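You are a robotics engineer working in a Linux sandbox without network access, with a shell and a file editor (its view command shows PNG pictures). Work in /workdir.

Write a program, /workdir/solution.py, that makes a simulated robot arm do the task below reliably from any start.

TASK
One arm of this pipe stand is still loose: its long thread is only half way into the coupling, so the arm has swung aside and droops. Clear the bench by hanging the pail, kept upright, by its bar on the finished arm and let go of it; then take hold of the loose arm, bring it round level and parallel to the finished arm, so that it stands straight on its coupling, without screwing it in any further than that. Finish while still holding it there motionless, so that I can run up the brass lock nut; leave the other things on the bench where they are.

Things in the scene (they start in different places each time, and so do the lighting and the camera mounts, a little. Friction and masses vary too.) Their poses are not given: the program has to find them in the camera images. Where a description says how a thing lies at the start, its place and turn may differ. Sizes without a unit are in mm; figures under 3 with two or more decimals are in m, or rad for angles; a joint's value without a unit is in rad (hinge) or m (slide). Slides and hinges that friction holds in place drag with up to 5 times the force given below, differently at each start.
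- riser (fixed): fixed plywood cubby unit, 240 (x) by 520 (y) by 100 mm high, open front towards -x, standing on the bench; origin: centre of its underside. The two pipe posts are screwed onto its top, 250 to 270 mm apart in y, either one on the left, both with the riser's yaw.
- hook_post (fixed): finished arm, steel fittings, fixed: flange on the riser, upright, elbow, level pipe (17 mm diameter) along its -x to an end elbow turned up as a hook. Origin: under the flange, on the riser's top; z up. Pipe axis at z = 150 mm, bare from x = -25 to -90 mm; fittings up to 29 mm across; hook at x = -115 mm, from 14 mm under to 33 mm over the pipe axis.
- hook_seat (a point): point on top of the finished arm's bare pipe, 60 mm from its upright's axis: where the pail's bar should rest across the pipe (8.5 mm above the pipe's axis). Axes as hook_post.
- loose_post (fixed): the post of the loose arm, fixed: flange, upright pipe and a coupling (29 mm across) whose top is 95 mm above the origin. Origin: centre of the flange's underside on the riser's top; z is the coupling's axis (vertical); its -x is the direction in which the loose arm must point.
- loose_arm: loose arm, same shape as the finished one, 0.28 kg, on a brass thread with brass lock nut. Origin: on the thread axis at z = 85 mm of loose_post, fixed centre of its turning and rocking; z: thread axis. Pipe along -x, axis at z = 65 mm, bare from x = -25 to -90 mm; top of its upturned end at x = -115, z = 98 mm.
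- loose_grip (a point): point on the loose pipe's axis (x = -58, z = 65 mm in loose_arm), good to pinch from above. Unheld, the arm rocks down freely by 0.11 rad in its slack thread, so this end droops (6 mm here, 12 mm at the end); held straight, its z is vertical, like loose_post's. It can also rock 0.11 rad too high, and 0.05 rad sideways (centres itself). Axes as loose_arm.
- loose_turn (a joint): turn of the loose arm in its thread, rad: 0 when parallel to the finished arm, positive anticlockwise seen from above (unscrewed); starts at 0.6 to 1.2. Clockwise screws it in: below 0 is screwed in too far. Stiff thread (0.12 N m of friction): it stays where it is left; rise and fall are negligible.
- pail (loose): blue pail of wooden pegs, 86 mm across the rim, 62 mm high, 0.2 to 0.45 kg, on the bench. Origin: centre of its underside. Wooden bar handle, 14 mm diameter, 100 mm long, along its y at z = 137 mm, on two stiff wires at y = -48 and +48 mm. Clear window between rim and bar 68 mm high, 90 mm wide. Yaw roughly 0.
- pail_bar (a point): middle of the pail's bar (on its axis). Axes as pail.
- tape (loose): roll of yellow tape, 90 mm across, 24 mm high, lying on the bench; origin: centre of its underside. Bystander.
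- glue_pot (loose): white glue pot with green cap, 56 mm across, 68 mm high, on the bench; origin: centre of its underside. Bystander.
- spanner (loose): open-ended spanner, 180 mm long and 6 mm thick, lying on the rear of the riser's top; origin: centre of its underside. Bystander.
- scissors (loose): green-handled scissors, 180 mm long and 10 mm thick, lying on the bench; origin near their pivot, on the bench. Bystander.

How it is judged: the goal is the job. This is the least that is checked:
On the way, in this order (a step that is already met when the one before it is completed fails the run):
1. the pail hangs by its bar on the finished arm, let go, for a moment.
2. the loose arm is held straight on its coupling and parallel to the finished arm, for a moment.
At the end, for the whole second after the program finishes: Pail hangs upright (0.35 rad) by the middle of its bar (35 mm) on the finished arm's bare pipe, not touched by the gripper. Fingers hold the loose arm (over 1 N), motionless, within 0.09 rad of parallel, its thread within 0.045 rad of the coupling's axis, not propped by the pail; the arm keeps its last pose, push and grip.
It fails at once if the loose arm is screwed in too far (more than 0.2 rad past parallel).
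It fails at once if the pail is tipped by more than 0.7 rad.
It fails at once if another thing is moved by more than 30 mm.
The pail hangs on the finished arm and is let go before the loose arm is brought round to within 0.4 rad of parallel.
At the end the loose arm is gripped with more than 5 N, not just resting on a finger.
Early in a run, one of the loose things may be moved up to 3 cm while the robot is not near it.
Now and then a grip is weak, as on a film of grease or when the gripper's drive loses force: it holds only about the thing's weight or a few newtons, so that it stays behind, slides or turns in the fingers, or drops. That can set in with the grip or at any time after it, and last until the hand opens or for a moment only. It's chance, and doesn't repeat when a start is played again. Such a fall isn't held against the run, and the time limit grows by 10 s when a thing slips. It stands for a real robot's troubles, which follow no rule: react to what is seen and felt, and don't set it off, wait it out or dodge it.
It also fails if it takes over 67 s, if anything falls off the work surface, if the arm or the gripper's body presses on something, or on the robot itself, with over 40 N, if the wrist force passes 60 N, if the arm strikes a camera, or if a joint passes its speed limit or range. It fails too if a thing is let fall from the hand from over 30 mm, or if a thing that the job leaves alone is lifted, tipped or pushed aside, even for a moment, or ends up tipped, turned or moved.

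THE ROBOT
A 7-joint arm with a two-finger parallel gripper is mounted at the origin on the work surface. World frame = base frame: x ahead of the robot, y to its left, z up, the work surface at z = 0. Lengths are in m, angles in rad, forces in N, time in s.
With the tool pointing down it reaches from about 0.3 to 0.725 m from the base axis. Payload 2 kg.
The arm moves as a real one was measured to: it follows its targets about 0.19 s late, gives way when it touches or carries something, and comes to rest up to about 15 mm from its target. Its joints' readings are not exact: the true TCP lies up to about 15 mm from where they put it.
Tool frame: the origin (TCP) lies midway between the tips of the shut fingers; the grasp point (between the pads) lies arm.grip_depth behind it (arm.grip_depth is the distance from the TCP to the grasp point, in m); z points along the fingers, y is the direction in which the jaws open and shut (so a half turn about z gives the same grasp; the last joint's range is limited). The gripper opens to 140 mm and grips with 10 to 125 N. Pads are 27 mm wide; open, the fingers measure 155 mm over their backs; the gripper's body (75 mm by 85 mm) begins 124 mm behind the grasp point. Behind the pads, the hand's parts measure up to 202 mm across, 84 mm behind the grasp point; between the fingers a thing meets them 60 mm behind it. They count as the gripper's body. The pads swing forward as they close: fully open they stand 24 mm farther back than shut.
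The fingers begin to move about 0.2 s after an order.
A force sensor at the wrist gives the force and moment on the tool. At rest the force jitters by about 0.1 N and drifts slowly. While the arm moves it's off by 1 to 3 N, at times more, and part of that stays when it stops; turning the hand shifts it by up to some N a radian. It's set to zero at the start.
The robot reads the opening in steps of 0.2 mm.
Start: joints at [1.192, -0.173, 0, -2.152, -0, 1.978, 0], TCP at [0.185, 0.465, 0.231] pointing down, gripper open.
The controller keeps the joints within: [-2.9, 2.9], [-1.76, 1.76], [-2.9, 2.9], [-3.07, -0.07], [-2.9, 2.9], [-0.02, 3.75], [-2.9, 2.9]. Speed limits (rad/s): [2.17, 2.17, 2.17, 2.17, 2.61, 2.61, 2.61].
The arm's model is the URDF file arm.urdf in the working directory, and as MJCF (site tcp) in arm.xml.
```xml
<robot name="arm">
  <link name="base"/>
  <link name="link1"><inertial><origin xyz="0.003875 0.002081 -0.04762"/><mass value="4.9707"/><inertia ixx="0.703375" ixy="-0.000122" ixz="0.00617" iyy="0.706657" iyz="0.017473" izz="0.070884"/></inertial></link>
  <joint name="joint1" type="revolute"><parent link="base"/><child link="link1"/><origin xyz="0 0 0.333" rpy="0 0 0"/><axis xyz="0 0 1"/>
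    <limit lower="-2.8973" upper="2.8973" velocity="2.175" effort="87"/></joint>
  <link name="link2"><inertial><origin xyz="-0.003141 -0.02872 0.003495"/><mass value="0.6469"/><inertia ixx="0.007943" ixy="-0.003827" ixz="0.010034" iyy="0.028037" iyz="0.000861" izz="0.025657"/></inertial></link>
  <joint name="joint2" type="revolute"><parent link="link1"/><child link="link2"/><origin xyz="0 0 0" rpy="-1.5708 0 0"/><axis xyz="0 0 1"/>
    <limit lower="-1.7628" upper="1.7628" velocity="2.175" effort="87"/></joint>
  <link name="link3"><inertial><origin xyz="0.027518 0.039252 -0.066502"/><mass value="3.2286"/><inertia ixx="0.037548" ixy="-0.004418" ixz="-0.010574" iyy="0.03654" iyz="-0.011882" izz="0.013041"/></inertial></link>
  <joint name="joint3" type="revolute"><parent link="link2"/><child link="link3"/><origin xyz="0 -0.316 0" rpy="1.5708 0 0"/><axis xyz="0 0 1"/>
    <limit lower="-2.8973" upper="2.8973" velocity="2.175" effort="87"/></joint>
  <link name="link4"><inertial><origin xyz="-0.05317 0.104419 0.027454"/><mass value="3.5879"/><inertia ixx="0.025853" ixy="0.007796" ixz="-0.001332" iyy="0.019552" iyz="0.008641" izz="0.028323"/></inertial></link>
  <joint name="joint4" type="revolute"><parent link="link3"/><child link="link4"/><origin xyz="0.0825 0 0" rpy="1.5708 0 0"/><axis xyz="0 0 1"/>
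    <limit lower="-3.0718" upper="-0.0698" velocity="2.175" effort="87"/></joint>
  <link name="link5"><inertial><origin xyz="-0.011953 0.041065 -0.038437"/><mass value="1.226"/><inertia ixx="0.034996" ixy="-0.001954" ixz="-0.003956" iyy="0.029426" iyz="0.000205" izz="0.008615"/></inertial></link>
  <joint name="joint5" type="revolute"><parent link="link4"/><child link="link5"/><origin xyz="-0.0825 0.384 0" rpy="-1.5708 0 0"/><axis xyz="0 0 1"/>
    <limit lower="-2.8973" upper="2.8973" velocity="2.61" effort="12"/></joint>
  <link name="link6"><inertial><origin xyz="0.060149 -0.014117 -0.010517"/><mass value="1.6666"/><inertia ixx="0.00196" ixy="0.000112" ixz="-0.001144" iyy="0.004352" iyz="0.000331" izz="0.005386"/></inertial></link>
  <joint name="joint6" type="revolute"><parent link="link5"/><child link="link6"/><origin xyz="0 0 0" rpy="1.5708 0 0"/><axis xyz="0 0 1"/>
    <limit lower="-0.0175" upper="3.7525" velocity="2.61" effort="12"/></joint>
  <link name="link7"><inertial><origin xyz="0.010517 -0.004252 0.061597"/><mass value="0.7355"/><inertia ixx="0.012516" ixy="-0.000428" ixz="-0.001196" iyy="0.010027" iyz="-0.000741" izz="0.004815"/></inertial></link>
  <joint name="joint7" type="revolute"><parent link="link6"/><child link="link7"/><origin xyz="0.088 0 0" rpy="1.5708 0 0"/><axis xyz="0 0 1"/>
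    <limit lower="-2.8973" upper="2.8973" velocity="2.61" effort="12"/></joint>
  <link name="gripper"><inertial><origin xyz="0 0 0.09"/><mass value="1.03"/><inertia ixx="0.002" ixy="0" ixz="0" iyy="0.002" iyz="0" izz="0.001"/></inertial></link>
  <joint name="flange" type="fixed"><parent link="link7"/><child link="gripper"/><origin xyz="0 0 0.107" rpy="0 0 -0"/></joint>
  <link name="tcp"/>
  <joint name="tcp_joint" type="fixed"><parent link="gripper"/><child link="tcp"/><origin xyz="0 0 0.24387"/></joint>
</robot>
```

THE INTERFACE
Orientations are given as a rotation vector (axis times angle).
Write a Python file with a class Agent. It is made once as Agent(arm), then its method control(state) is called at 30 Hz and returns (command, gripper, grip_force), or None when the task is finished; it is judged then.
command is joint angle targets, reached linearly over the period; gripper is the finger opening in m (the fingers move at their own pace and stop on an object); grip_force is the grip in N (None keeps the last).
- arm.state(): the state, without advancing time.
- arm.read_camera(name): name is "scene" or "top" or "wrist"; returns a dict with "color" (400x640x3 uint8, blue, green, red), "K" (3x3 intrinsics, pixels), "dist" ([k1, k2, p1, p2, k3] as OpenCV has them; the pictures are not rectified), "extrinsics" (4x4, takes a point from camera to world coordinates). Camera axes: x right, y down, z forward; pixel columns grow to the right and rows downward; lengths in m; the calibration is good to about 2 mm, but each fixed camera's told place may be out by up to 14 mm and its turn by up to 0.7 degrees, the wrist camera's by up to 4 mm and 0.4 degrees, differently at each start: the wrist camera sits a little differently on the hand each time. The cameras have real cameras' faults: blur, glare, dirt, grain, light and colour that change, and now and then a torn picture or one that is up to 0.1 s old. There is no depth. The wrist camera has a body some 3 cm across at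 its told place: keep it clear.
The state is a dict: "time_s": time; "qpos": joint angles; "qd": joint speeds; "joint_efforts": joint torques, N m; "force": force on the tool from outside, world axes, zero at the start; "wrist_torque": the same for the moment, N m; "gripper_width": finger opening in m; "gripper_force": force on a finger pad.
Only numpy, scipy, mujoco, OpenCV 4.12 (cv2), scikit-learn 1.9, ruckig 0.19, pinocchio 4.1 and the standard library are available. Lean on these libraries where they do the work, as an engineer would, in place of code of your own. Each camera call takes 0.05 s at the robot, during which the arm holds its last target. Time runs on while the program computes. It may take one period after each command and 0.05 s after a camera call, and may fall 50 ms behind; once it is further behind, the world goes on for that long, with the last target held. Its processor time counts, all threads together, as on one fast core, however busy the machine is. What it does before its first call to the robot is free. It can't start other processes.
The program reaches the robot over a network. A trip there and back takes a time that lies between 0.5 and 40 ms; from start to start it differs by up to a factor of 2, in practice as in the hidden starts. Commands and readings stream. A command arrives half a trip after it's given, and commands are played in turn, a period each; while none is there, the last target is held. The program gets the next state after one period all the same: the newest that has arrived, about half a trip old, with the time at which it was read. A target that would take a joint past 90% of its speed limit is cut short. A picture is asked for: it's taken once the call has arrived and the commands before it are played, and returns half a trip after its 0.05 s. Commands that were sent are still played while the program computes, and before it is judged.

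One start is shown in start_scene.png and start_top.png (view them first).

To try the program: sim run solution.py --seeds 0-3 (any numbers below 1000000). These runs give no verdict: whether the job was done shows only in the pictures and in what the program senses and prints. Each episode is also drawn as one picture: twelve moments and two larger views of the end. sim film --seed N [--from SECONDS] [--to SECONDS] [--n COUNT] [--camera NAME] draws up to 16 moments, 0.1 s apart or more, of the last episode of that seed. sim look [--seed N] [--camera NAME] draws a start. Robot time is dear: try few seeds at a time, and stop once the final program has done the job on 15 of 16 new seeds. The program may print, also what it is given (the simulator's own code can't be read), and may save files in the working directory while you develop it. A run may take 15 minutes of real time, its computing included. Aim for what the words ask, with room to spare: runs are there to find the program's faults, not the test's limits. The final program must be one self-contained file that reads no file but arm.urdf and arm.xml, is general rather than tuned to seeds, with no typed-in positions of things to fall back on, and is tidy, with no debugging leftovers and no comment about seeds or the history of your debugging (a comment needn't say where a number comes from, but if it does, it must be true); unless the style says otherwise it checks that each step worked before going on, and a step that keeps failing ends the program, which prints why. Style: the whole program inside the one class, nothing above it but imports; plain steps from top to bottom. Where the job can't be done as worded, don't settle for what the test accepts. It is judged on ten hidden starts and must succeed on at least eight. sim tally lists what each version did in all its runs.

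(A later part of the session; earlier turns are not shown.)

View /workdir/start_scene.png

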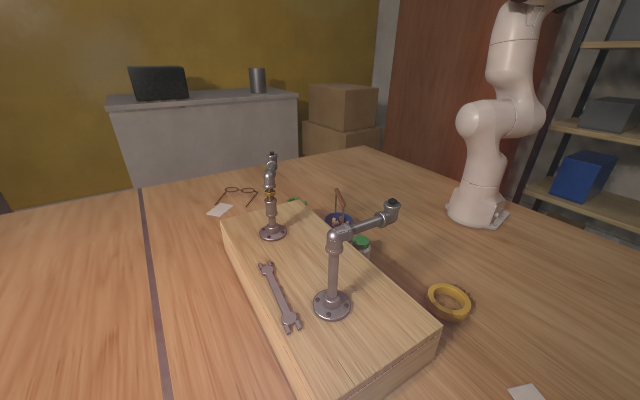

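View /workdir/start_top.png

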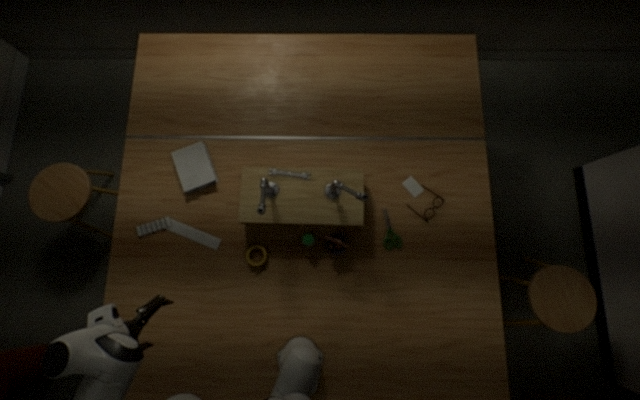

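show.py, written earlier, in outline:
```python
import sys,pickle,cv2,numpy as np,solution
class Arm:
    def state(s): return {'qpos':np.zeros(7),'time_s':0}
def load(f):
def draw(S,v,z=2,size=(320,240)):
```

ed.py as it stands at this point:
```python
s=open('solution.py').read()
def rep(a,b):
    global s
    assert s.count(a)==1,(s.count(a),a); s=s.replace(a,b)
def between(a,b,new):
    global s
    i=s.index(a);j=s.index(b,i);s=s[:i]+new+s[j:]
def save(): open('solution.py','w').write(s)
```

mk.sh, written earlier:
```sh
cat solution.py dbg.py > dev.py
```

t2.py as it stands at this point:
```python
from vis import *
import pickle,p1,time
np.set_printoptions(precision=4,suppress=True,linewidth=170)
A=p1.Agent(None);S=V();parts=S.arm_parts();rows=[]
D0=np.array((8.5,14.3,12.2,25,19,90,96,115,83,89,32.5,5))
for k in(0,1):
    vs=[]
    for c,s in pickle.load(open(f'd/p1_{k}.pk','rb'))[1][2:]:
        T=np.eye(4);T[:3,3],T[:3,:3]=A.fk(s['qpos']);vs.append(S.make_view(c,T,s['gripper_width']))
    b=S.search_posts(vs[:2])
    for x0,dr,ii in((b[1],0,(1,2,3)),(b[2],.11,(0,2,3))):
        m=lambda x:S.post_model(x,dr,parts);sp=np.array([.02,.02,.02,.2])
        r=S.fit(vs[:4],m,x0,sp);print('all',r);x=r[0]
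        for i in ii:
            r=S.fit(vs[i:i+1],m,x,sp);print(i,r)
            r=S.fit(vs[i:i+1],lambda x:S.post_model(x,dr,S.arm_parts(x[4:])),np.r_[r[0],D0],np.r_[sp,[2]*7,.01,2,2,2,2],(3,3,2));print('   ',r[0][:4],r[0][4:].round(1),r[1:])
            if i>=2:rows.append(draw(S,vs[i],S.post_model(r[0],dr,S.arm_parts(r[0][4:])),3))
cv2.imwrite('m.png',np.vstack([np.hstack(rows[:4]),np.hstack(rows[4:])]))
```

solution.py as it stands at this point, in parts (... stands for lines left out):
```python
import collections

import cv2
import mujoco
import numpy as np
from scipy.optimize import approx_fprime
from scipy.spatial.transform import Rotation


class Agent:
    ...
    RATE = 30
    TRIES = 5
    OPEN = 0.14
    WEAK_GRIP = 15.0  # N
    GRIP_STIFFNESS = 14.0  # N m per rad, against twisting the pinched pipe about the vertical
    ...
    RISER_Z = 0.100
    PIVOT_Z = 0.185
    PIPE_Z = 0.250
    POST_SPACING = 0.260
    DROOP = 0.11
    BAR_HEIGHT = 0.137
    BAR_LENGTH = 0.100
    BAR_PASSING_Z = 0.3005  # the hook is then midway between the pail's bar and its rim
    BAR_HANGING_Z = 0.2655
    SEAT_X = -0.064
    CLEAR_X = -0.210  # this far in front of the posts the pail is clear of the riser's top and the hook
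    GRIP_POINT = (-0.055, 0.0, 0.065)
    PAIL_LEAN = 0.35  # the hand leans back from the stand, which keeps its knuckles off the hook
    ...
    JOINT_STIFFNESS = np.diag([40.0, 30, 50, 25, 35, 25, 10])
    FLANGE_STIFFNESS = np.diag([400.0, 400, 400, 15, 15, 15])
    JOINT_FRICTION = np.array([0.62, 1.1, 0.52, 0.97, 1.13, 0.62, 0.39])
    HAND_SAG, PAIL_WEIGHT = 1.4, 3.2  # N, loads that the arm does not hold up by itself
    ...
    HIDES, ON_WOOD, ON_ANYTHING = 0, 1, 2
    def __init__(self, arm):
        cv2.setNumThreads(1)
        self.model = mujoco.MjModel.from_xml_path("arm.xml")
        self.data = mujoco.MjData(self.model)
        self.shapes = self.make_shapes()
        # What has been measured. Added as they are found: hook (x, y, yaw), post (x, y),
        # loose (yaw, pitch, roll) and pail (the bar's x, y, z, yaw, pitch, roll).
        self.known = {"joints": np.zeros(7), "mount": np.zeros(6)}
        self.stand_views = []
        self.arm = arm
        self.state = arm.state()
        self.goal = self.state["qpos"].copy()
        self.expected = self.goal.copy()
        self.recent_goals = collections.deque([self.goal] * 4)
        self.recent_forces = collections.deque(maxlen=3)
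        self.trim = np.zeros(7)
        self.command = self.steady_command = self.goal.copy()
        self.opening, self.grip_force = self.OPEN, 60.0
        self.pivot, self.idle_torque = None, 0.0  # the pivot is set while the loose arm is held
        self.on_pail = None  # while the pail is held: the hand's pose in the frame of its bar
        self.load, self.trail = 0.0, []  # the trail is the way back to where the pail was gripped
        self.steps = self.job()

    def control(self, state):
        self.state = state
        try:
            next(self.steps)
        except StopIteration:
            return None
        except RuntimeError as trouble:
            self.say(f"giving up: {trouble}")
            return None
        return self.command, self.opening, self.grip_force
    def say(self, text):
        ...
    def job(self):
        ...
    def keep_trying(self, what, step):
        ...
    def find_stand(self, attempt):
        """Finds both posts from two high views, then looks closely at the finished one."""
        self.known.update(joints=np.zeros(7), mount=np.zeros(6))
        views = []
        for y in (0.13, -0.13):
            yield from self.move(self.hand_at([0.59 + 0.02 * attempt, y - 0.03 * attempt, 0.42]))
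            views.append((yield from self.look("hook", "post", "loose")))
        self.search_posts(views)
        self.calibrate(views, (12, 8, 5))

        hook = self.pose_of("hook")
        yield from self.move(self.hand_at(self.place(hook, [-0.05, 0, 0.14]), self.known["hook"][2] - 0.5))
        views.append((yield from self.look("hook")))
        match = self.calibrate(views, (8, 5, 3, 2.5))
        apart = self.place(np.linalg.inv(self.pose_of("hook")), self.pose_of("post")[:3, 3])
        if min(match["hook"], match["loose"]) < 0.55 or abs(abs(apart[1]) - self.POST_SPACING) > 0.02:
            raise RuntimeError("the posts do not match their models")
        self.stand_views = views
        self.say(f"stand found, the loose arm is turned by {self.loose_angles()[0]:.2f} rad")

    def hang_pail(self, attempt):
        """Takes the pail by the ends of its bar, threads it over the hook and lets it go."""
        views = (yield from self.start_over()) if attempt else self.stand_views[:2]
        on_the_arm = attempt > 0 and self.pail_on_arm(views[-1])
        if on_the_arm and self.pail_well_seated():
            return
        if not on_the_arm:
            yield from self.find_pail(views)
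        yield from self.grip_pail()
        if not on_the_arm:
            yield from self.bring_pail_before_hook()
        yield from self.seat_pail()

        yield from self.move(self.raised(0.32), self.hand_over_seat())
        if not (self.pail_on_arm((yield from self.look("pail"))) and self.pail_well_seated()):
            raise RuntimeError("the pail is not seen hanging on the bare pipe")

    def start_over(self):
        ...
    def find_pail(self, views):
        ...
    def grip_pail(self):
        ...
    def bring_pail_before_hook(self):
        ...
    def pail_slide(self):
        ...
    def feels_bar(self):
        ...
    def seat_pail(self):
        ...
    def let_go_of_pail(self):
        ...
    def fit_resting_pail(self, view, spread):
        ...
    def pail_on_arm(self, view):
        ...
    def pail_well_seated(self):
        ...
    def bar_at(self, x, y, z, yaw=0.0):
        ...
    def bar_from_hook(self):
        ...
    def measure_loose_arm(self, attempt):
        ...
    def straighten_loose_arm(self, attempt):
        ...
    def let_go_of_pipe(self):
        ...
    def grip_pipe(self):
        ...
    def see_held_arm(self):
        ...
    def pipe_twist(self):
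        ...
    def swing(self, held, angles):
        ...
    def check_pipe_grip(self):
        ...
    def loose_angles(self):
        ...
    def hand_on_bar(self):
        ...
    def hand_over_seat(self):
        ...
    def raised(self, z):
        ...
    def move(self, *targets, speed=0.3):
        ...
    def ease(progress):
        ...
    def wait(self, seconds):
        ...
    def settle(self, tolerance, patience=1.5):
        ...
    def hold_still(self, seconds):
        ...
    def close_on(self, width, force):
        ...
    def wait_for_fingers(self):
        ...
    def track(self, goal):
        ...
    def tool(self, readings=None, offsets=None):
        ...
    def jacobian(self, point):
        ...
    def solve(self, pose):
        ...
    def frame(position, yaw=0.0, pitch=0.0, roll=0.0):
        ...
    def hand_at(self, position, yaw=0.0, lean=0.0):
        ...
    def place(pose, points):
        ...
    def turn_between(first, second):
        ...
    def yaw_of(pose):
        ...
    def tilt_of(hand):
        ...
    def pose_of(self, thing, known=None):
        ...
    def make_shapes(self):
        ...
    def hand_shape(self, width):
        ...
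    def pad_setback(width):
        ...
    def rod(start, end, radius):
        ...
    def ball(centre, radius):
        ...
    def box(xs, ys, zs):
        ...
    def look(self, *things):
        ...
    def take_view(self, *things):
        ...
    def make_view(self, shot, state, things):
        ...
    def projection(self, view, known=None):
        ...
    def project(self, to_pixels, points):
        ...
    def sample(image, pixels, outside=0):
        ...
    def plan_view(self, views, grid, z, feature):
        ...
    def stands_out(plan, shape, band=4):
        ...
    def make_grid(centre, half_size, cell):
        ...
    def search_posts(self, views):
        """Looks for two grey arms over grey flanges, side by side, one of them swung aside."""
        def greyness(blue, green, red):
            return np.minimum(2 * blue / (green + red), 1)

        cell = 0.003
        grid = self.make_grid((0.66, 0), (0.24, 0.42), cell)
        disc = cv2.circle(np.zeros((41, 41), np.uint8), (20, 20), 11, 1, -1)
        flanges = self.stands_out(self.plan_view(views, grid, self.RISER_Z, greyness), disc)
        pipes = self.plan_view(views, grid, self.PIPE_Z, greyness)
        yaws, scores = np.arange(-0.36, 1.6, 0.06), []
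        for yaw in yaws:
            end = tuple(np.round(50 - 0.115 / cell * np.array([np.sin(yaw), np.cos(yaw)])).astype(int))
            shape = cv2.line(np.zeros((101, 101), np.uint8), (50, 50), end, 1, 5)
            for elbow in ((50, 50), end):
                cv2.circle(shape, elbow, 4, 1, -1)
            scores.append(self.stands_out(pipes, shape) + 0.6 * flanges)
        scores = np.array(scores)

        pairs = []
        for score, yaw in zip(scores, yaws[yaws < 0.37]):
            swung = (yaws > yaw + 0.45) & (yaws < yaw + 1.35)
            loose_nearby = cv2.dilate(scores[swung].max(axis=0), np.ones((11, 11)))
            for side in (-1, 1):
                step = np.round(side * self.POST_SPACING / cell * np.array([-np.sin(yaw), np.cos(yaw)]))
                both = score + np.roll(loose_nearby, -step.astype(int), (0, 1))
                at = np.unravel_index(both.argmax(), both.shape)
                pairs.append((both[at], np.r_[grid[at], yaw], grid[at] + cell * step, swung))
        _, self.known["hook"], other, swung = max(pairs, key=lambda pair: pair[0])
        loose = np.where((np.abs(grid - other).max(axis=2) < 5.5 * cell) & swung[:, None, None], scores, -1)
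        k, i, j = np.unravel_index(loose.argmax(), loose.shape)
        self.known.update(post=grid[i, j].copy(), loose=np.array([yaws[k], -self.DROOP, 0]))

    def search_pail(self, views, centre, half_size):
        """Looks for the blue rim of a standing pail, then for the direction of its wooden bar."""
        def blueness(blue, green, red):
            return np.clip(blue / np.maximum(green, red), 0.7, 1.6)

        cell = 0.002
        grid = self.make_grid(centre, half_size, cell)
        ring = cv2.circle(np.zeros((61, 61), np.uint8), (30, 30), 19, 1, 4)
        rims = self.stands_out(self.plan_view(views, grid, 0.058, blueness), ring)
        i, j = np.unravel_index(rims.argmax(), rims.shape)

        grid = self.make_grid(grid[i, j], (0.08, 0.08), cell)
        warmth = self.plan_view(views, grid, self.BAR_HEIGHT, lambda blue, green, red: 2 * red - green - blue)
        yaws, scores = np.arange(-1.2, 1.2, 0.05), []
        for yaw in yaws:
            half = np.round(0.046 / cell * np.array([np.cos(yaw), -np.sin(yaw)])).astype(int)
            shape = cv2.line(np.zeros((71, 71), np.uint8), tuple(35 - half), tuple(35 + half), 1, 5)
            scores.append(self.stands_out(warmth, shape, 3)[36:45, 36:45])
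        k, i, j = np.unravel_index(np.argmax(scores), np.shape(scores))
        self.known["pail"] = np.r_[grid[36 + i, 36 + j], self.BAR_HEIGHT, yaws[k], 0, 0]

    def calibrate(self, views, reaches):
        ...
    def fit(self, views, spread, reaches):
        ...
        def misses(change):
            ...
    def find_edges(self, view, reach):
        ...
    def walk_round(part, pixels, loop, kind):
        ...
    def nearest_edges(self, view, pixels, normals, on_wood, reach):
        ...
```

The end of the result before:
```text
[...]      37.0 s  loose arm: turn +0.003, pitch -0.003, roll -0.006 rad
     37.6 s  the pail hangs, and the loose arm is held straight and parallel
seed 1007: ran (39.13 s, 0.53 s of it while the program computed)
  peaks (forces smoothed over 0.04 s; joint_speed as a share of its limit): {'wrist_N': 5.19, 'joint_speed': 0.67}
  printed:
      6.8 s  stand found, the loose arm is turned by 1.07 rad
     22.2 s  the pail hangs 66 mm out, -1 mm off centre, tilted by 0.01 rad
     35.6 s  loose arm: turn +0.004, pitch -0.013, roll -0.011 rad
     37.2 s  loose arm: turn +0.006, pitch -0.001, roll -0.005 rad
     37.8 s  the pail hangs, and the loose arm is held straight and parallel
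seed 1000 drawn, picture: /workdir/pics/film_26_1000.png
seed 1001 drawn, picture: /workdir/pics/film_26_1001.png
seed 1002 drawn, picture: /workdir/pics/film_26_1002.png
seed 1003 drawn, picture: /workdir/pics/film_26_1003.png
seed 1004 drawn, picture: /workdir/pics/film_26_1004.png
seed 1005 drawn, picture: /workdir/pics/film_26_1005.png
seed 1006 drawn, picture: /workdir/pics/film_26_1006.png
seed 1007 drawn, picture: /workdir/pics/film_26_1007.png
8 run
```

```bash
cd /workdir; sh mk.sh; (cat dev.py; cat <<'E'
_D=Agent
class Agent(_D):
    def job(self):
        for y in (0.13,-0.13):
            yield from self.move(self.hand_at([0.59,y,0.42])); yield from self.look("hook","post","loose")
E
) > sv.py; sim run sv.py --seeds 1004-1005 | grep saved | awk '{print $2}' > fl; cat > t8.py <<'E'
from show import *
ims=[]
for f in open('fl').read().split():
    D,S,vs=load(f);S.search_posts(vs);print(S.known)
    ims+=[draw(S,v,1,(640,400)) if 0 else v['image'].astype(np.uint8) for v in vs]
    g=S.make_grid((0.66, 0), (0.24, 0.42), .003);F=lambda b,g,r:np.minimum(2*b/(g+r),1)
    ims+=[cv2.cvtColor(cv2.resize((S.plan_view(vs,g,.25,F)*255).astype(np.uint8),(640,400)),8)]
sheet(ims,3)
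E
python3 t8.py
```

View /workdir/m.png

View /workdir/pics/film_26_1004.png

```text
{'joints': array([0., 0., 0., 0., 0., 0., 0.]), 'mount': array([0., 0., 0., 0., 0., 0.]), 'hook': array([ 0.72 ,  0.351, -0.06 ]), 'post': array([0.696, 0.078]), 'loose': array([ 0.72, -0.11,  0.  ])}
{'joints': array([0., 0., 0., 0., 0., 0., 0.]), 'mount': array([0., 0., 0., 0., 0., 0.]), 'hook': array([ 0.714,  0.348, -0.24 ]), 'post': array([0.639, 0.108]), 'loose': array([ 0.96, -0.11,  0.  ])}
```

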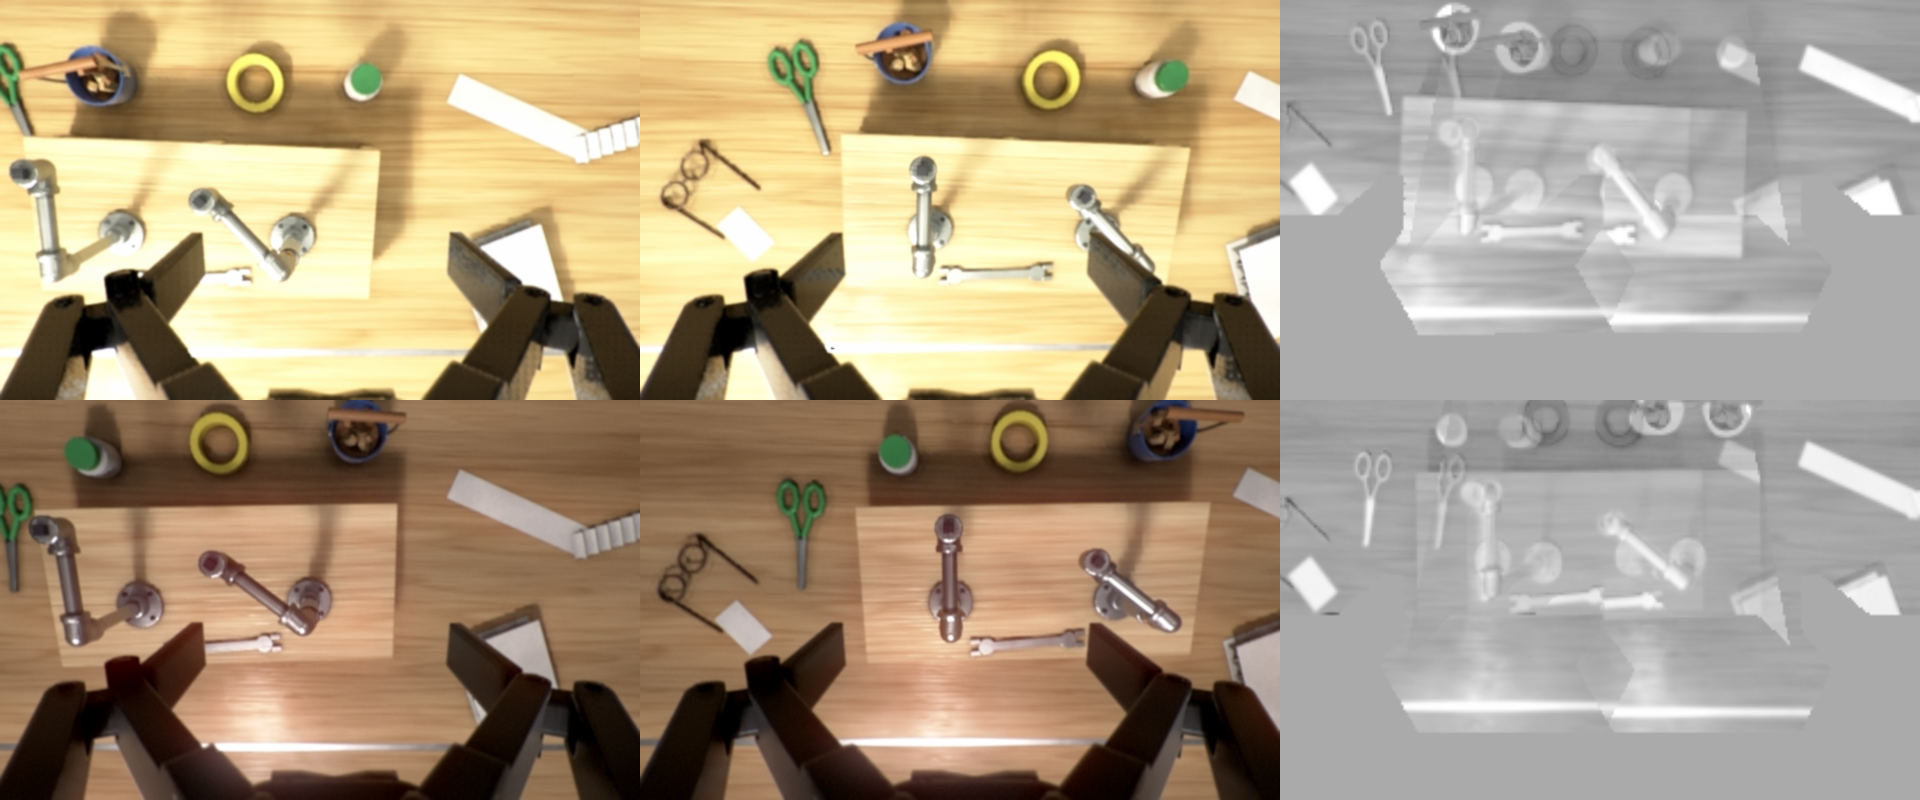

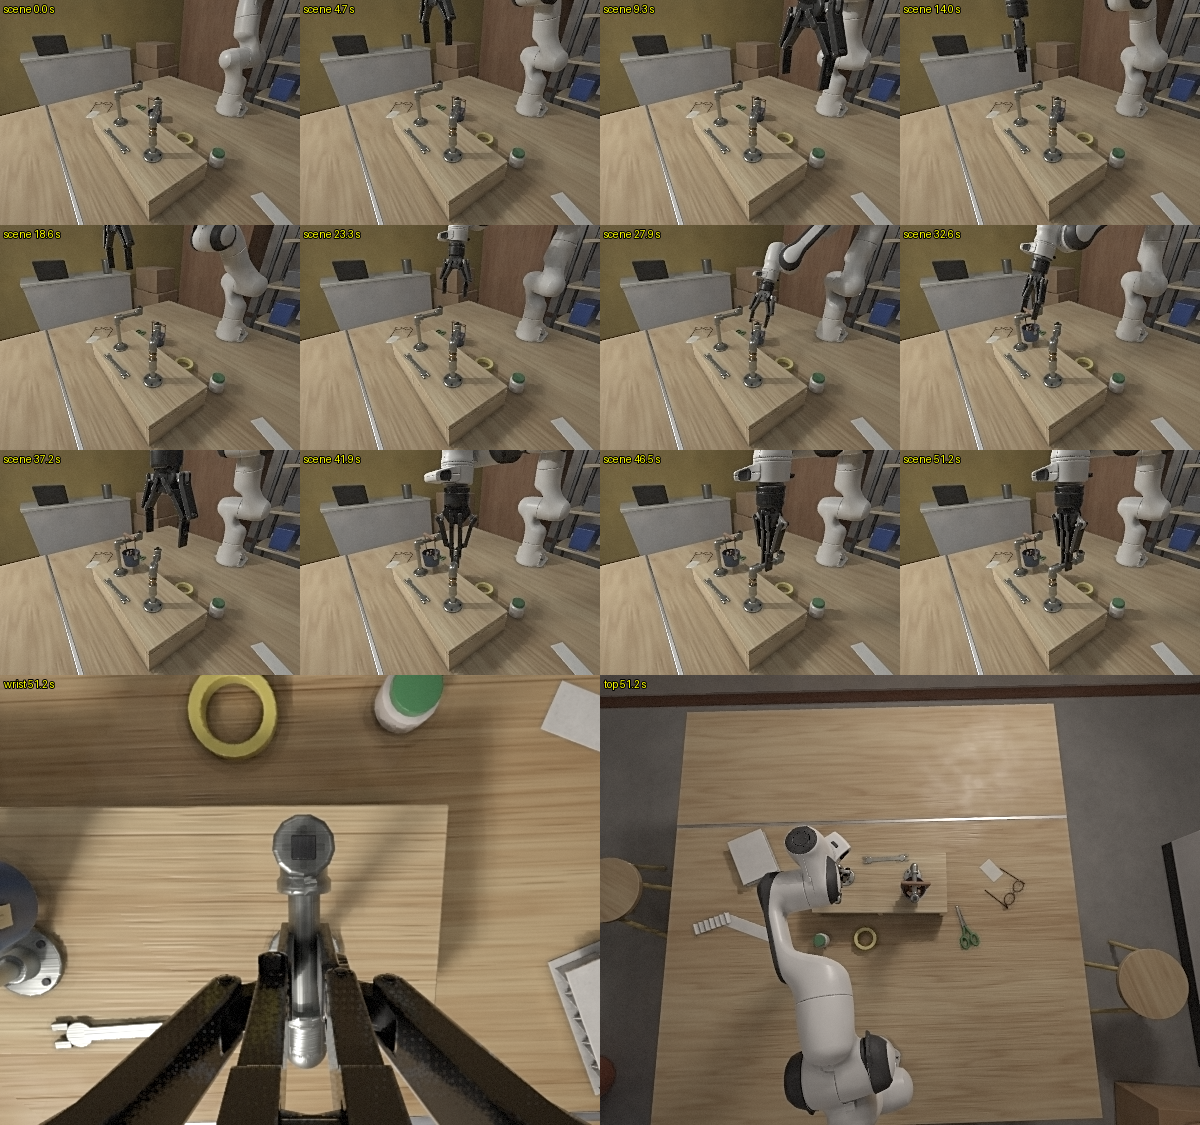

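```bash
cd /workdir; python3 - <<'E'
from ed import *
rep("scores.append(self.stands_out(pipes, shape) + 0.6 * flanges)","scores.append(np.sqrt(np.maximum(self.stands_out(pipes, shape), 0) * np.maximum(flanges, 0)))")
rep('''"""Looks for two grey arms over grey flanges, side by side, one of them swung aside."""''','''"""Yields, best first, guesses at two grey arms over grey flanges, one of them swung aside."""''')
between("        _, self.known[\"hook\"], other, swung","    def search_pail(",'''        tried = []
        for _, hook, other, swung in sorted(pairs, key=lambda pair: -pair[0]):
            if all(np.linalg.norm(np.r_[hook[:2], other] - place) > 0.03 for place in tried):
                tried.append(np.r_[hook[:2], other])
                loose = np.where((np.abs(grid - other).max(axis=2) < 5.5 * cell) & swung[:, None, None], scores, -1)
                k, i, j = np.unravel_index(loose.argmax(), loose.shape)
                yield {"hook": hook, "post": grid[i, j], "loose": np.array([yaws[k], -self.DROOP, 0])}

''')
rep("                both = score + np.roll(loose_nearby, -step.astype(int), (0, 1))","                both = score * np.roll(loose_nearby, -step.astype(int), (0, 1))")
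between("        self.known.update(joints=np.zeros(7)","    def hang_pail(",'''        views = []
        for y in (0.13, -0.13):
            yield from self.move(self.hand_at([0.57 + 0.015 * attempt, y + 0.03 * attempt * (-1) ** attempt, 0.42]))
            views.append((yield from self.look("hook", "post", "loose")))
        for guess in itertools.islice(self.search_posts(views), 5):
            self.known.update(guess, joints=np.zeros(7), mount=np.zeros(6))
            if self.stand_matches(self.calibrate(views, (12, 8, 5, 3))):
                break
        else:
            self.known.update(joints=np.zeros(7), mount=np.zeros(6))
            raise RuntimeError("no pair of posts is seen")

        above = self.bar_at(-0.05, 0, 0.325)[:3, 3]
        yield from self.move(self.hand_at(above, self.known["hook"][2] - 0.5))
        views.append((yield from self.look("hook")))
        if not self.stand_matches(self.calibrate(views, (8, 5, 3, 2.5))):
            raise RuntimeError("from close by, the posts do not match their models")
        self.stand_views = views
        self.say(f"stand found, the loose arm is turned by {self.loose_angles()[0]:.2f} rad")

    def stand_matches(self, match):
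        apart = self.place(np.linalg.inv(self.pose_of("hook")), self.pose_of("post")[:3, 3])
        return min(match["hook"], match["loose"]) > 0.6 and abs(abs(apart[1]) - self.POST_SPACING) < 0.02

''')
rep("import collections\n","import collections\nimport itertools\n")
save()
E
cat > t9.py <<'E'
from show import *
import glob,itertools,p1
np.set_printoptions(precision=3,suppress=True,linewidth=220)
def go(S,vs,name):
    z=dict(joints=np.zeros(7),mount=np.zeros(6));S.known=dict(z);o=[];k=None
    for g in list(itertools.islice(S.search_posts(vs),5)):
        S.known={**g,**z};m=S.calibrate(vs,(12,8,5,3));o.append(f"{'OK' if S.stand_matches(m) else '--'} {m['hook']:.2f} {m['loose']:.2f}");k=k or dict(S.known)
    S.known=k;S.search_pail(vs,(k['hook'][:2]+k['post'])/2-[.24,0],(.16,.38))
    print(name,o,k['hook'],S.known['pail'][[0,1,3]],end=' ')
for f in sorted(glob.glob('d/r_*.pk')):
    D,S,vs=load(f);go(S,vs[:2],f[4:12]);print([x[4]['pail'][[0,1,3]] for x in D['fits'] if 'pail' in x[1]][:1])
for k in(0,1):
    S.known=dict(joints=np.zeros(7),mount=np.zeros(6))
    go(S,[S.make_view(c,s,("hook","post","loose")) for c,s in pickle.load(open(f'd/p1_{k}.pk','rb'))[1][2:4]],k);print()
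E
python3 t9.py
```

```text
15470116 ['OK 0.94 0.91', 'OK 0.94 0.91', '-- 0.31 0.11', 'OK 0.93 0.90', '-- 0.16 0.16'] [ 0.669 -0.049  0.058] [0.473 0.229 0.5  ] [array([0.477, 0.241, 0.283])]
15737950 ['OK 0.94 0.90', 'OK 0.94 0.91', 'OK 0.94 0.91', '-- 0.32 0.11', '-- 0.15 0.15'] [ 0.669 -0.049  0.058] [0.465 0.237 0.3  ] [array([0.478, 0.241, 0.296])]
15738832 ['OK 0.94 0.94', 'OK 0.93 0.93', '-- 0.16 0.93', '-- 0.18 0.91', '-- 0.93 0.27'] [ 0.709 -0.138  0.056] [ 0.482  0.174 -0.15 ] [array([ 0.497,  0.177, -0.146])]
15972144 ['OK 0.98 0.92', '-- 0.97 0.00', '-- 0.95 0.48', '-- 0.97 0.39', '-- 0.22 0.93'] [ 0.667  0.172 -0.069] [ 0.44  0.24 -0.2 ] [array([ 0.434,  0.219, -0.186])]
15973723 ['OK 0.92 0.97', 'OK 0.91 0.98', '-- 0.19 0.95', '-- 0.19 0.95', '-- 0.24 0.12'] [ 0.656 -0.082 -0.125] [ 0.388 -0.242  0.25 ] [array([ 0.375, -0.22 ,  0.238])]
15977944 ['OK 0.91 0.96', 'OK 0.91 0.83', 'OK 0.91 0.96', '-- 0.29 0.06', '-- 0.83 0.01'] [ 0.644  0.212 -0.084] [ 0.416 -0.055  0.05 ] [array([ 0.411, -0.046,  0.173])]
15978616 ['OK 0.94 0.98', '-- 0.27 0.98', 'OK 0.94 0.98', '-- 0.56 0.98', '-- 0.16 0.43'] [ 0.707  0.097 -0.089] [ 0.478 -0.045 -0.45 ] [array([ 0.484, -0.064, -0.432])]
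16066155 ['OK 0.98 0.99', '-- 0.14 0.97', 'OK 0.98 0.98', '-- 0.98 0.11', '-- 0.33 0.98'] [ 0.656 -0.173  0.082] [ 0.417 -0.257 -0.25 ] [array([ 0.418, -0.257, -0.363])]
16067084 ['OK 0.89 0.89', '-- 0.12 0.88', '-- 0.24 0.88', '-- 0.25 0.88', '-- 0.82 0.00'] [ 0.666 -0.145 -0.118] [ 0.437 -0.214 -0.05 ] [array([ 0.459, -0.195, -0.018])]
16254372 ['OK 0.96 0.91', '-- 0.18 0.93', '-- 0.34 0.91', '-- 0.97 0.00', '-- 0.27 0.91'] [ 0.633 -0.148  0.001] [0.446 0.134 0.   ] [array([0.445, 0.135, 0.021])]
16382359 ['OK 0.99 0.95', '-- 0.14 0.00', 'OK 0.98 0.95', '-- 0.30 0.00', '-- 0.32 0.00'] [ 0.624 -0.104 -0.107] [ 0.379 -0.215 -0.05 ] [array([ 0.395, -0.239, -0.013])]
16480849 ['OK 0.97 0.89', '-- 0.18 0.91', '-- 0.96 0.03', 'OK 0.96 0.90', '-- 0.27 0.90'] [ 0.702 -0.152  0.032] [ 0.454 -0.066 -0.05 ] [array([ 0.471, -0.076, -0.048])]
16589594 ['OK 0.96 0.99', 'OK 0.96 0.99', '-- 0.16 0.00', '-- 0.23 0.33', '-- 0.24 0.25'] [ 0.706  0.115 -0.102] [ 0.464 -0.221 -0.05 ] [array([ 0.469, -0.242, -0.395])]
16841476 ['OK 0.97 0.89', '-- 0.18 0.91', '-- 0.96 0.03', 'OK 0.96 0.90', '-- 0.27 0.90'] [ 0.702 -0.152  0.032] [ 0.454 -0.066 -0.05 ] [array([ 0.471, -0.076, -0.048])]
16973592 ['OK 0.94 0.98', '-- 0.97 0.12', 'OK 0.95 0.98', '-- 0.98 0.26', '-- 0.25 0.98'] [ 0.648  0.168 -0.005] [0.402 0.241 0.25 ] [array([0.395, 0.209, 0.22 ])]
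17302117 ['OK 0.90 0.97', '-- 0.28 0.97', '-- 0.22 0.00', 'OK 0.75 0.97', '-- 0.28 0.00'] [ 0.684 -0.164 -0.034] [ 0.451 -0.208  0.2  ] []
17307230 ['OK 0.98 0.89', '-- 0.18 0.90', '-- 0.17 0.90', 'OK 0.98 0.89', 'OK 0.97 0.89'] [ 0.644 -0.129  0.027] [ 0.384  0.197 -0.1  ] []
0 ['OK 0.91 0.81', '-- 0.23 0.82', 'OK 0.91 0.83', '-- 0.34 0.33', '-- 0.40 0.27'] [ 0.708 -0.144  0.048] [ 0.502  0.17  -0.2  ] 
1 ['OK 0.90 0.91', 'OK 0.89 0.89', '-- 0.23 0.10', '-- 0.27 0.12', 'OK 0.91 0.87'] [ 0.669 -0.052  0.051] [0.482 0.238 0.25 ]
```

```bash
cd /workdir; python3 - <<'E'
from ed import *
rep("        else:\n            self.known.update(joints=np.zeros(7), mount=np.zeros(6))\n","        else:\n")
rep('''finished one."""
        views = []''','''finished one."""
        self.known.update(joints=np.zeros(7), mount=np.zeros(6))
        views = []''')
save()
E
awk 'length>120' solution.py; sim run solution.py --seeds 2000-2015 | grep -v drawn
```

```text
seed 2000: ran (36.49 s, 0.58 s of it while the program computed)
  peaks (forces smoothed over 0.04 s; joint_speed as a share of its limit): {'wrist_N': 4.17, 'joint_speed': 0.71}
  printed:
      6.3 s  stand found, the loose arm is turned by 0.70 rad
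     20.7 s  the pail hangs 64 mm out, -2 mm off centre, tilted by 0.03 rad
     33.0 s  loose arm: turn +0.016, pitch -0.017, roll -0.012 rad
     34.6 s  loose arm: turn +0.016, pitch -0.002, roll -0.003 rad
     35.2 s  the pail hangs, and the loose arm is held straight and parallel
seed 2001: ran (36.92 s, 0.5 s of it while the program computed)
  peaks (forces smoothed over 0.04 s; joint_speed as a share of its limit): {'wrist_N': 5.56, 'joint_speed': 0.7}
  printed:
      6.7 s  stand found, the loose arm is turned by 0.67 rad
     22.8 s  the pail hangs 66 mm out, -1 mm off centre, tilted by 0.01 rad
     35.0 s  loose arm: turn -0.006, pitch -0.011, roll +0.004 rad
     35.6 s  the pail hangs, and the loose arm is held straight and parallel
seed 2002: ran (37.98 s, 0.34 s of it while the program computed)
  peaks (forces smoothed over 0.04 s; joint_speed as a share of its limit): {'wrist_N': 4.65, 'joint_speed': 0.71}
  printed:
      6.7 s  stand found, the loose arm is turned by 1.06 rad
     22.2 s  the pail hangs 65 mm out, -0 mm off centre, tilted by 0.00 rad
     36.1 s  loose arm: turn +0.006, pitch -0.009, roll -0.001 rad
     36.7 s  the pail hangs, and the loose arm is held straight and parallel
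seed 2003: ran (38.2 s, 0.38 s of it while the program computed)
  peaks (forces smoothed over 0.04 s; joint_speed as a share of its limit): {'wrist_N': 4.62, 'joint_speed': 0.7}
  printed:
      6.4 s  stand found, the loose arm is turned by 1.04 rad
     21.4 s  the pail hangs 64 mm out, -1 mm off centre, tilted by 0.01 rad
     34.8 s  loose arm: turn +0.002, pitch -0.013, roll -0.001 rad
     36.3 s  loose arm: turn +0.002, pitch -0.002, roll -0.002 rad
     36.9 s  the pail hangs, and the loose arm is held straight and parallel
seed 2004: ran (37.33 s, 0.47 s of it while the program computed)
  peaks (forces smoothed over 0.04 s; joint_speed as a share of its limit): {'wrist_N': 4.21, 'joint_speed': 0.63}
  printed:
      6.6 s  stand found, the loose arm is turned by 0.90 rad
     22.2 s  the pail hangs 67 mm out, +0 mm off centre, tilted by 0.00 rad
     35.5 s  loose arm: turn +0.005, pitch -0.009, roll -0.005 rad
     36.0 s  the pail hangs, and the loose arm is held straight and parallel
seed 2005: ran (39.79 s, 0.38 s of it while the program computed)
  peaks (forces smoothed over 0.04 s; joint_speed as a share of its limit): {'wrist_N': 5.6, 'joint_speed': 0.66}
  printed:
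      6.3 s  stand found, the loose arm is turned by 0.98 rad
     23.2 s  the pail hangs 65 mm out, -0 mm off centre, tilted by 0.00 rad
     36.3 s  loose arm: turn +0.008, pitch -0.012, roll -0.009 rad
     37.9 s  loose arm: turn +0.009, pitch -0.003, roll -0.004 rad
     38.5 s  the pail hangs, and the loose arm is held straight and parallel
seed 2006: ran (39.16 s, 0.51 s of it while the program computed)
  peaks (forces smoothed over 0.04 s; joint_speed as a share of its limit): {'wrist_N': 5.47, 'joint_speed': 0.7}
  printed:
      6.3 s  stand found, the loose arm is turned by 1.12 rad
     21.9 s  the pail hangs 64 mm out, -1 mm off centre, tilted by 0.01 rad
     35.7 s  loose arm: turn +0.004, pitch -0.008, roll -0.010 rad
     37.3 s  loose arm: turn +0.006, pitch -0.001, roll -0.005 rad
     37.9 s  the pail hangs, and the loose arm is held straight and parallel
seed 2007: ran (36.48 s, 0.53 s of it while the program computed)
  peaks (forces smoothed over 0.04 s; joint_speed as a share of its limit): {'wrist_N': 5.75, 'joint_speed': 0.7}
  printed:
      6.3 s  stand found, the loose arm is turned by 0.69 rad
     21.0 s  the pail hangs 64 mm out, -2 mm off centre, tilted by 0.02 rad
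     33.0 s  loose arm: turn +0.002, pitch -0.014, roll -0.001 rad
     34.6 s  loose arm: turn +0.002, pitch -0.000, roll -0.002 rad
     35.2 s  the pail hangs, and the loose arm is held straight and parallel
seed 2008: ran (37.82 s, 0.36 s of it while the program computed)
  peaks (forces smoothed over 0.04 s; joint_speed as a share of its limit): {'wrist_N': 4.49, 'joint_speed': 0.71}
  printed:
      6.5 s  stand found, the loose arm is turned by 0.73 rad
     22.4 s  the pail hangs 64 mm out, -0 mm off centre, tilted by 0.00 rad
     34.4 s  loose arm: turn +0.010, pitch -0.011, roll -0.009 rad
     35.9 s  loose arm: turn +0.011, pitch -0.003, roll -0.004 rad
     36.5 s  the pail hangs, and the loose arm is held straight and parallel
seed 2009: ran (38.45 s, 0.57 s of it while the program computed)
  peaks (forces smoothed over 0.04 s; joint_speed as a share of its limit): {'wrist_N': 4.05, 'joint_speed': 0.71}
  printed:
      6.8 s  stand found, the loose arm is turned by 0.83 rad
     22.4 s  the pail hangs 66 mm out, -1 mm off centre, tilted by 0.02 rad
     35.0 s  loose arm: turn +0.009, pitch -0.010, roll -0.014 rad
     36.5 s  loose arm: turn +0.007, pitch -0.003, roll -0.005 rad
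     37.1 s  the pail hangs, and the loose arm is held straight and parallel
seed 2010: ran (37.08 s, 0.46 s of it while the program computed)
  peaks (forces smoothed over 0.04 s; joint_speed as a share of its limit): {'wrist_N': 5.53, 'joint_speed': 0.71}
  printed:
      6.2 s  stand found, the loose arm is turned by 0.96 rad
     20.8 s  the pail hangs 66 mm out, -1 mm off centre, tilted by 0.01 rad
     33.7 s  loose arm: turn +0.004, pitch -0.013, roll -0.004 rad
     35.2 s  loose arm: turn +0.004, pitch -0.002, roll -0.004 rad
     35.8 s  the pail hangs, and the loose arm is held straight and parallel
seed 2011: ran (38.49 s, 0.46 s of it while the program computed)
  peaks (forces smoothed over 0.04 s; joint_speed as a share of its limit): {'wrist_N': 4.49, 'joint_speed': 0.63}
  printed:
      6.2 s  stand found, the loose arm is turned by 0.89 rad
     22.5 s  the pail hangs 65 mm out, -0 mm off centre, tilted by 0.01 rad
     35.0 s  loose arm: turn +0.008, pitch -0.017, roll -0.009 rad
     36.6 s  loose arm: turn +0.008, pitch -0.001, roll -0.004 rad
     37.2 s  the pail hangs, and the loose arm is held straight and parallel
seed 2012: ran (37.94 s, 0.5 s of it while the program computed)
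  peaks (forces smoothed over 0.04 s; joint_speed as a share of its limit): {'wrist_N': 3.9, 'joint_speed': 0.7}
  printed:
      6.7 s  stand found, the loose arm is turned by 0.95 rad
     22.6 s  the pail hangs 63 mm out, -0 mm off centre, tilted by 0.00 rad
     36.0 s  loose arm: turn +0.002, pitch -0.009, roll -0.003 rad
     36.6 s  the pail hangs, and the loose arm is held straight and parallel
seed 2013: ran (38.81 s, 0.47 s of it while the program computed)
  peaks (forces smoothed over 0.04 s; joint_speed as a share of its limit): {'wrist_N': 5.74, 'joint_speed': 0.71}
  printed:
      6.7 s  stand found, the loose arm is turned by 0.79 rad
     22.6 s  the pail hangs 66 mm out, -0 mm off centre, tilted by 0.01 rad
     35.4 s  loose arm: turn +0.012, pitch -0.010, roll -0.010 rad
     36.9 s  loose arm: turn +0.012, pitch -0.002, roll -0.005 rad
     37.5 s  the pail hangs, and the loose arm is held straight and parallel
seed 2014: ran (37.93 s, 0.45 s of it while the program computed)
  peaks (forces smoothed over 0.04 s; joint_speed as a share of its limit): {'wrist_N': 4.57, 'joint_speed': 0.7}
  printed:
      6.4 s  stand found, the loose arm is turned by 0.84 rad
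     21.8 s  the pail hangs 66 mm out, -1 mm off centre, tilted by 0.02 rad
     34.5 s  loose arm: turn +0.003, pitch -0.016, roll -0.008 rad
     36.0 s  loose arm: turn +0.004, pitch -0.002, roll -0.004 rad
     36.6 s  the pail hangs, and the loose arm is held straight and parallel
seed 2015: ran (37.84 s, 0.34 s of it while the program computed)
  peaks (forces smoothed over 0.04 s; joint_speed as a share of its limit): {'wrist_N': 4.77, 'joint_speed': 0.65}
  printed:
      6.2 s  stand found, the loose arm is turned by 1.18 rad
     20.7 s  the pail hangs 64 mm out, -2 mm off centre, tilted by 0.03 rad
     34.4 s  loose arm: turn +0.001, pitch -0.013, roll -0.006 rad
     36.0 s  loose arm: turn +0.002, pitch -0.003, roll -0.003 rad
     36.5 s  the pail hangs, and the loose arm is held straight and parallel
16 run
```

```bash
cd /workdir; python3 -c "
import cv2,glob,numpy as np
o=[]
for s in range(2000,2016):
    im=cv2.imread(glob.glob(f'pics/film_*_{s}.png')[0])
    o.append(np.hstack([cv2.resize(im[725:985,780:1040],(240,300)),cv2.resize(im[480:665,970:1130],(240,300),interpolation=2)]))
cv2.imwrite('m.png',np.vstack([np.hstack(o[i:i+4]) for i in range(0,16,4)]))"
(cat solution.py; cat <<'E'
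_B=Agent
class Agent(_B):
    done=False
    def control(self,st):
        if not self.done and self.on_pail is not None and self.tool()[2,3]>.23:
            self.done=True; st=dict(st,gripper_force=4.); print('INJECT weak reading')
        return super().control(st)
E
) > inj_weak.py; sim run inj_weak.py --seeds 25; sim tally
```

View /workdir/m.png

```text
seed 25: ran (52.9 s, 0.75 s of it while the program computed)
  peaks (forces smoothed over 0.04 s; joint_speed as a share of its limit): {'wrist_N': 4.75, 'joint_speed': 0.7}
  printed:
      6.5 s  stand found, the loose arm is turned by 0.61 rad
    INJECT weak reading
     15.6 s  hanging the pail: the grip on the pail is weak
     39.0 s  the pail hangs 65 mm out, +1 mm off centre, tilted by 0.01 rad
     51.0 s  loose arm: turn +0.012, pitch -0.010, roll -0.003 rad
     51.6 s  the pail hangs, and the loose arm is held straight and parallel
seed 25 drawn, picture: /workdir/pics/film_45_25.png
1 run
versions 1-3: 4 runs
version 4, dev.py: 2 runs, on seeds 8-9; peak wrist force 5 N, highest fall 0 mm, largest shift of a thing to be left alone 0 mm
version 5, dev.py: 6 runs, on seeds 10-15; peak wrist force 5 N, highest fall 0 mm, largest shift of a thing to be left alone 0 mm
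version 6, inj_behind.py: 1 runs, on seeds 20; peak wrist force 11 N, highest fall 0 mm, largest shift of a thing to be left alone 0 mm
version 7, inj_mid.py: 1 runs, on seeds 21; peak wrist force 4 N, highest fall 65 mm, largest shift of a thing to be left alone 0 mm
version 8, inj_pipe.py: 1 runs, on seeds 22; peak wrist force 5 N, highest fall 21 mm, largest shift of a thing to be left alone 0 mm
version 9, inj_turn.py: 1 runs, on seeds 23; peak wrist force 6 N, highest fall 0 mm, largest shift of a thing to be left alone 0 mm
version 10, inj_pipe.py: 1 runs, on seeds 22; peak wrist force 8 N, highest fall 26 mm, largest shift of a thing to be left alone 0 mm
version 11, inj_high.py: 1 runs, on seeds 24; peak wrist force 4 N, highest fall 119 mm, largest shift of a thing to be left alone 0 mm
version 12, solution.py: 8 runs, on seeds 1000-1007; peak wrist force 9 N, highest fall 0 mm, largest shift of a thing to be left alone 0 mm
version 13, sv.py: 2 runs, on seeds 1004-1005; peak wrist force 2 N, highest fall 0 mm, largest shift of a thing to be left alone 0 mm
version 14, solution.py as it stands: 16 runs, on seeds 2000-2015; peak wrist force 6 N, highest fall 0 mm, largest shift of a thing to be left alone 0 mm
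version 15, inj_weak.py: 1 runs, on seeds 25; peak wrist force 5 N, highest fall 0 mm, largest shift of a thing to be left alone 0 mm
```

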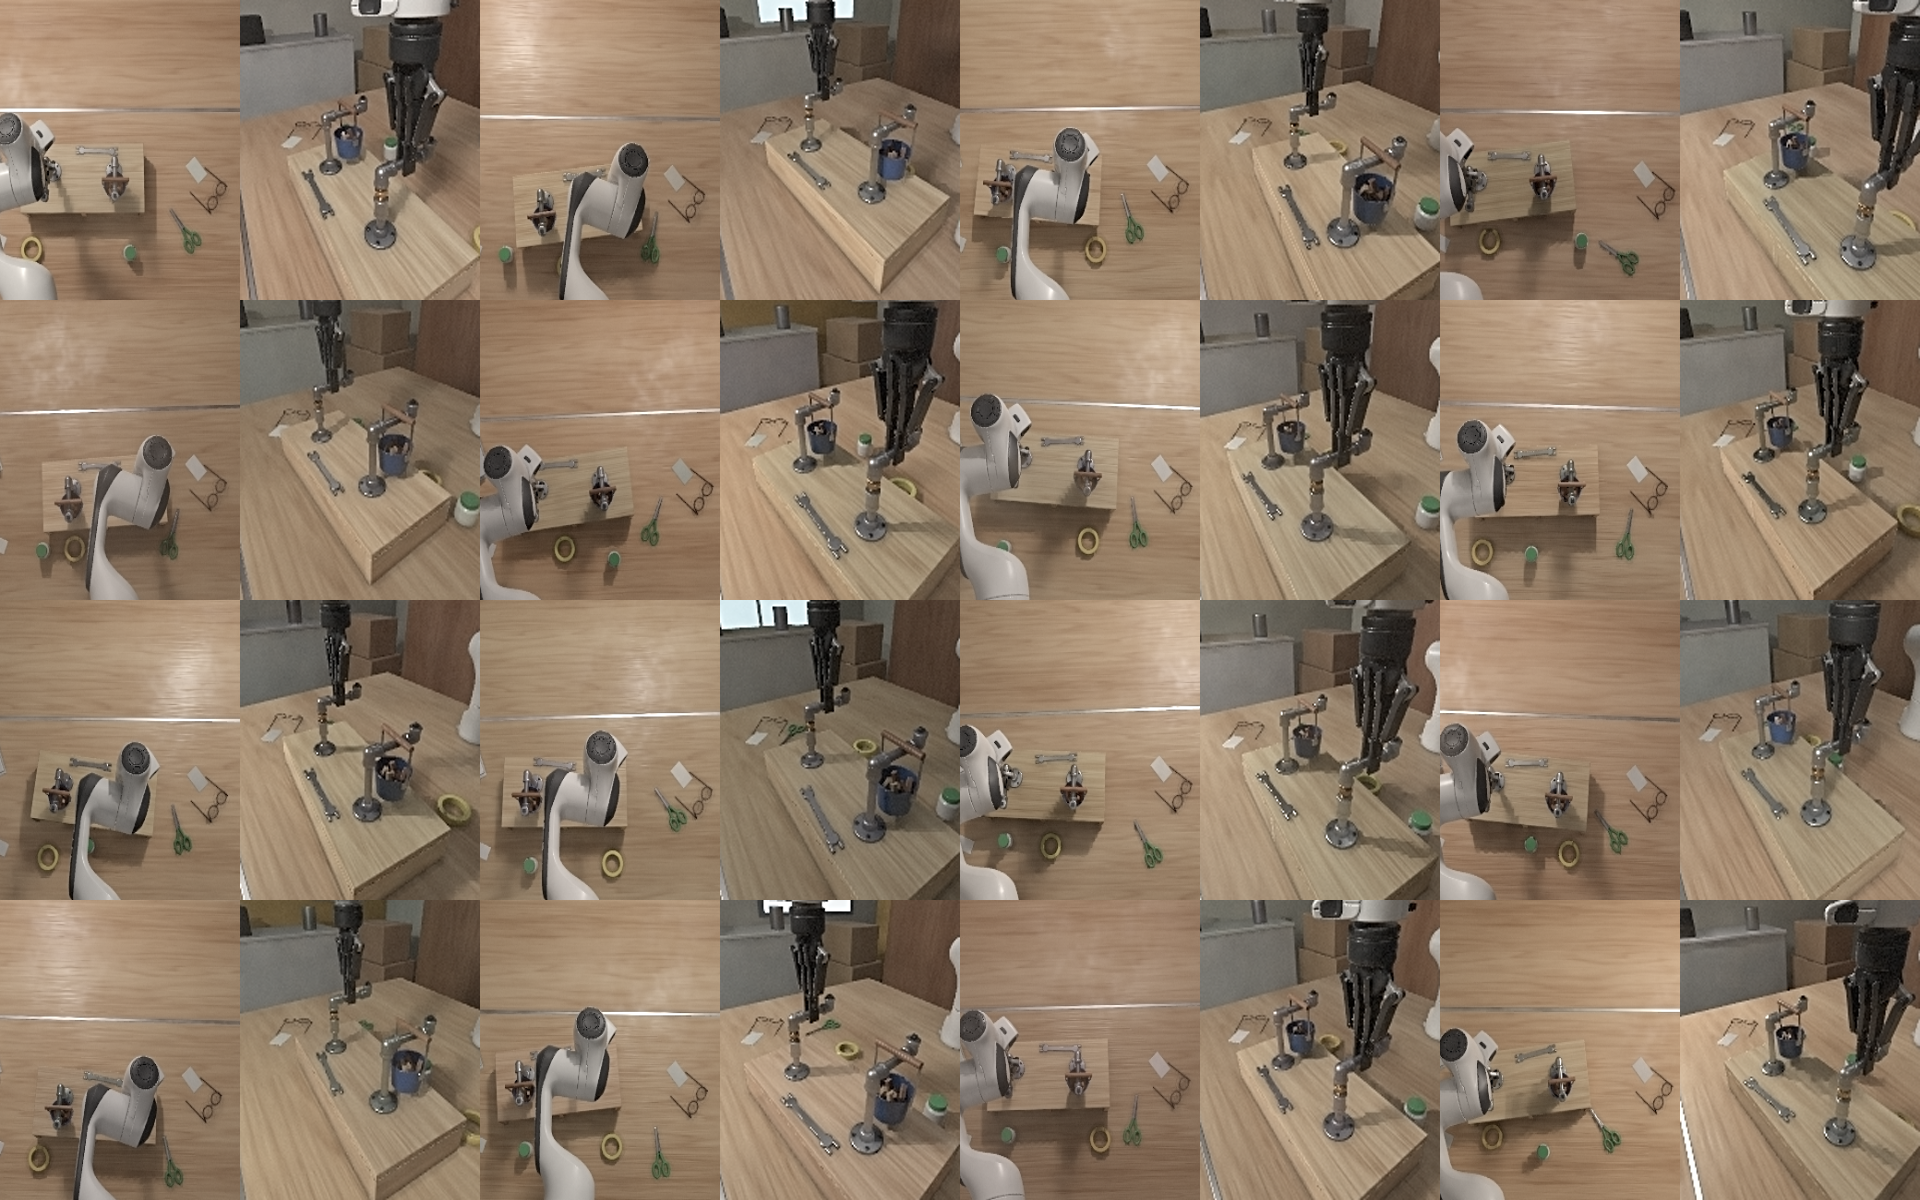

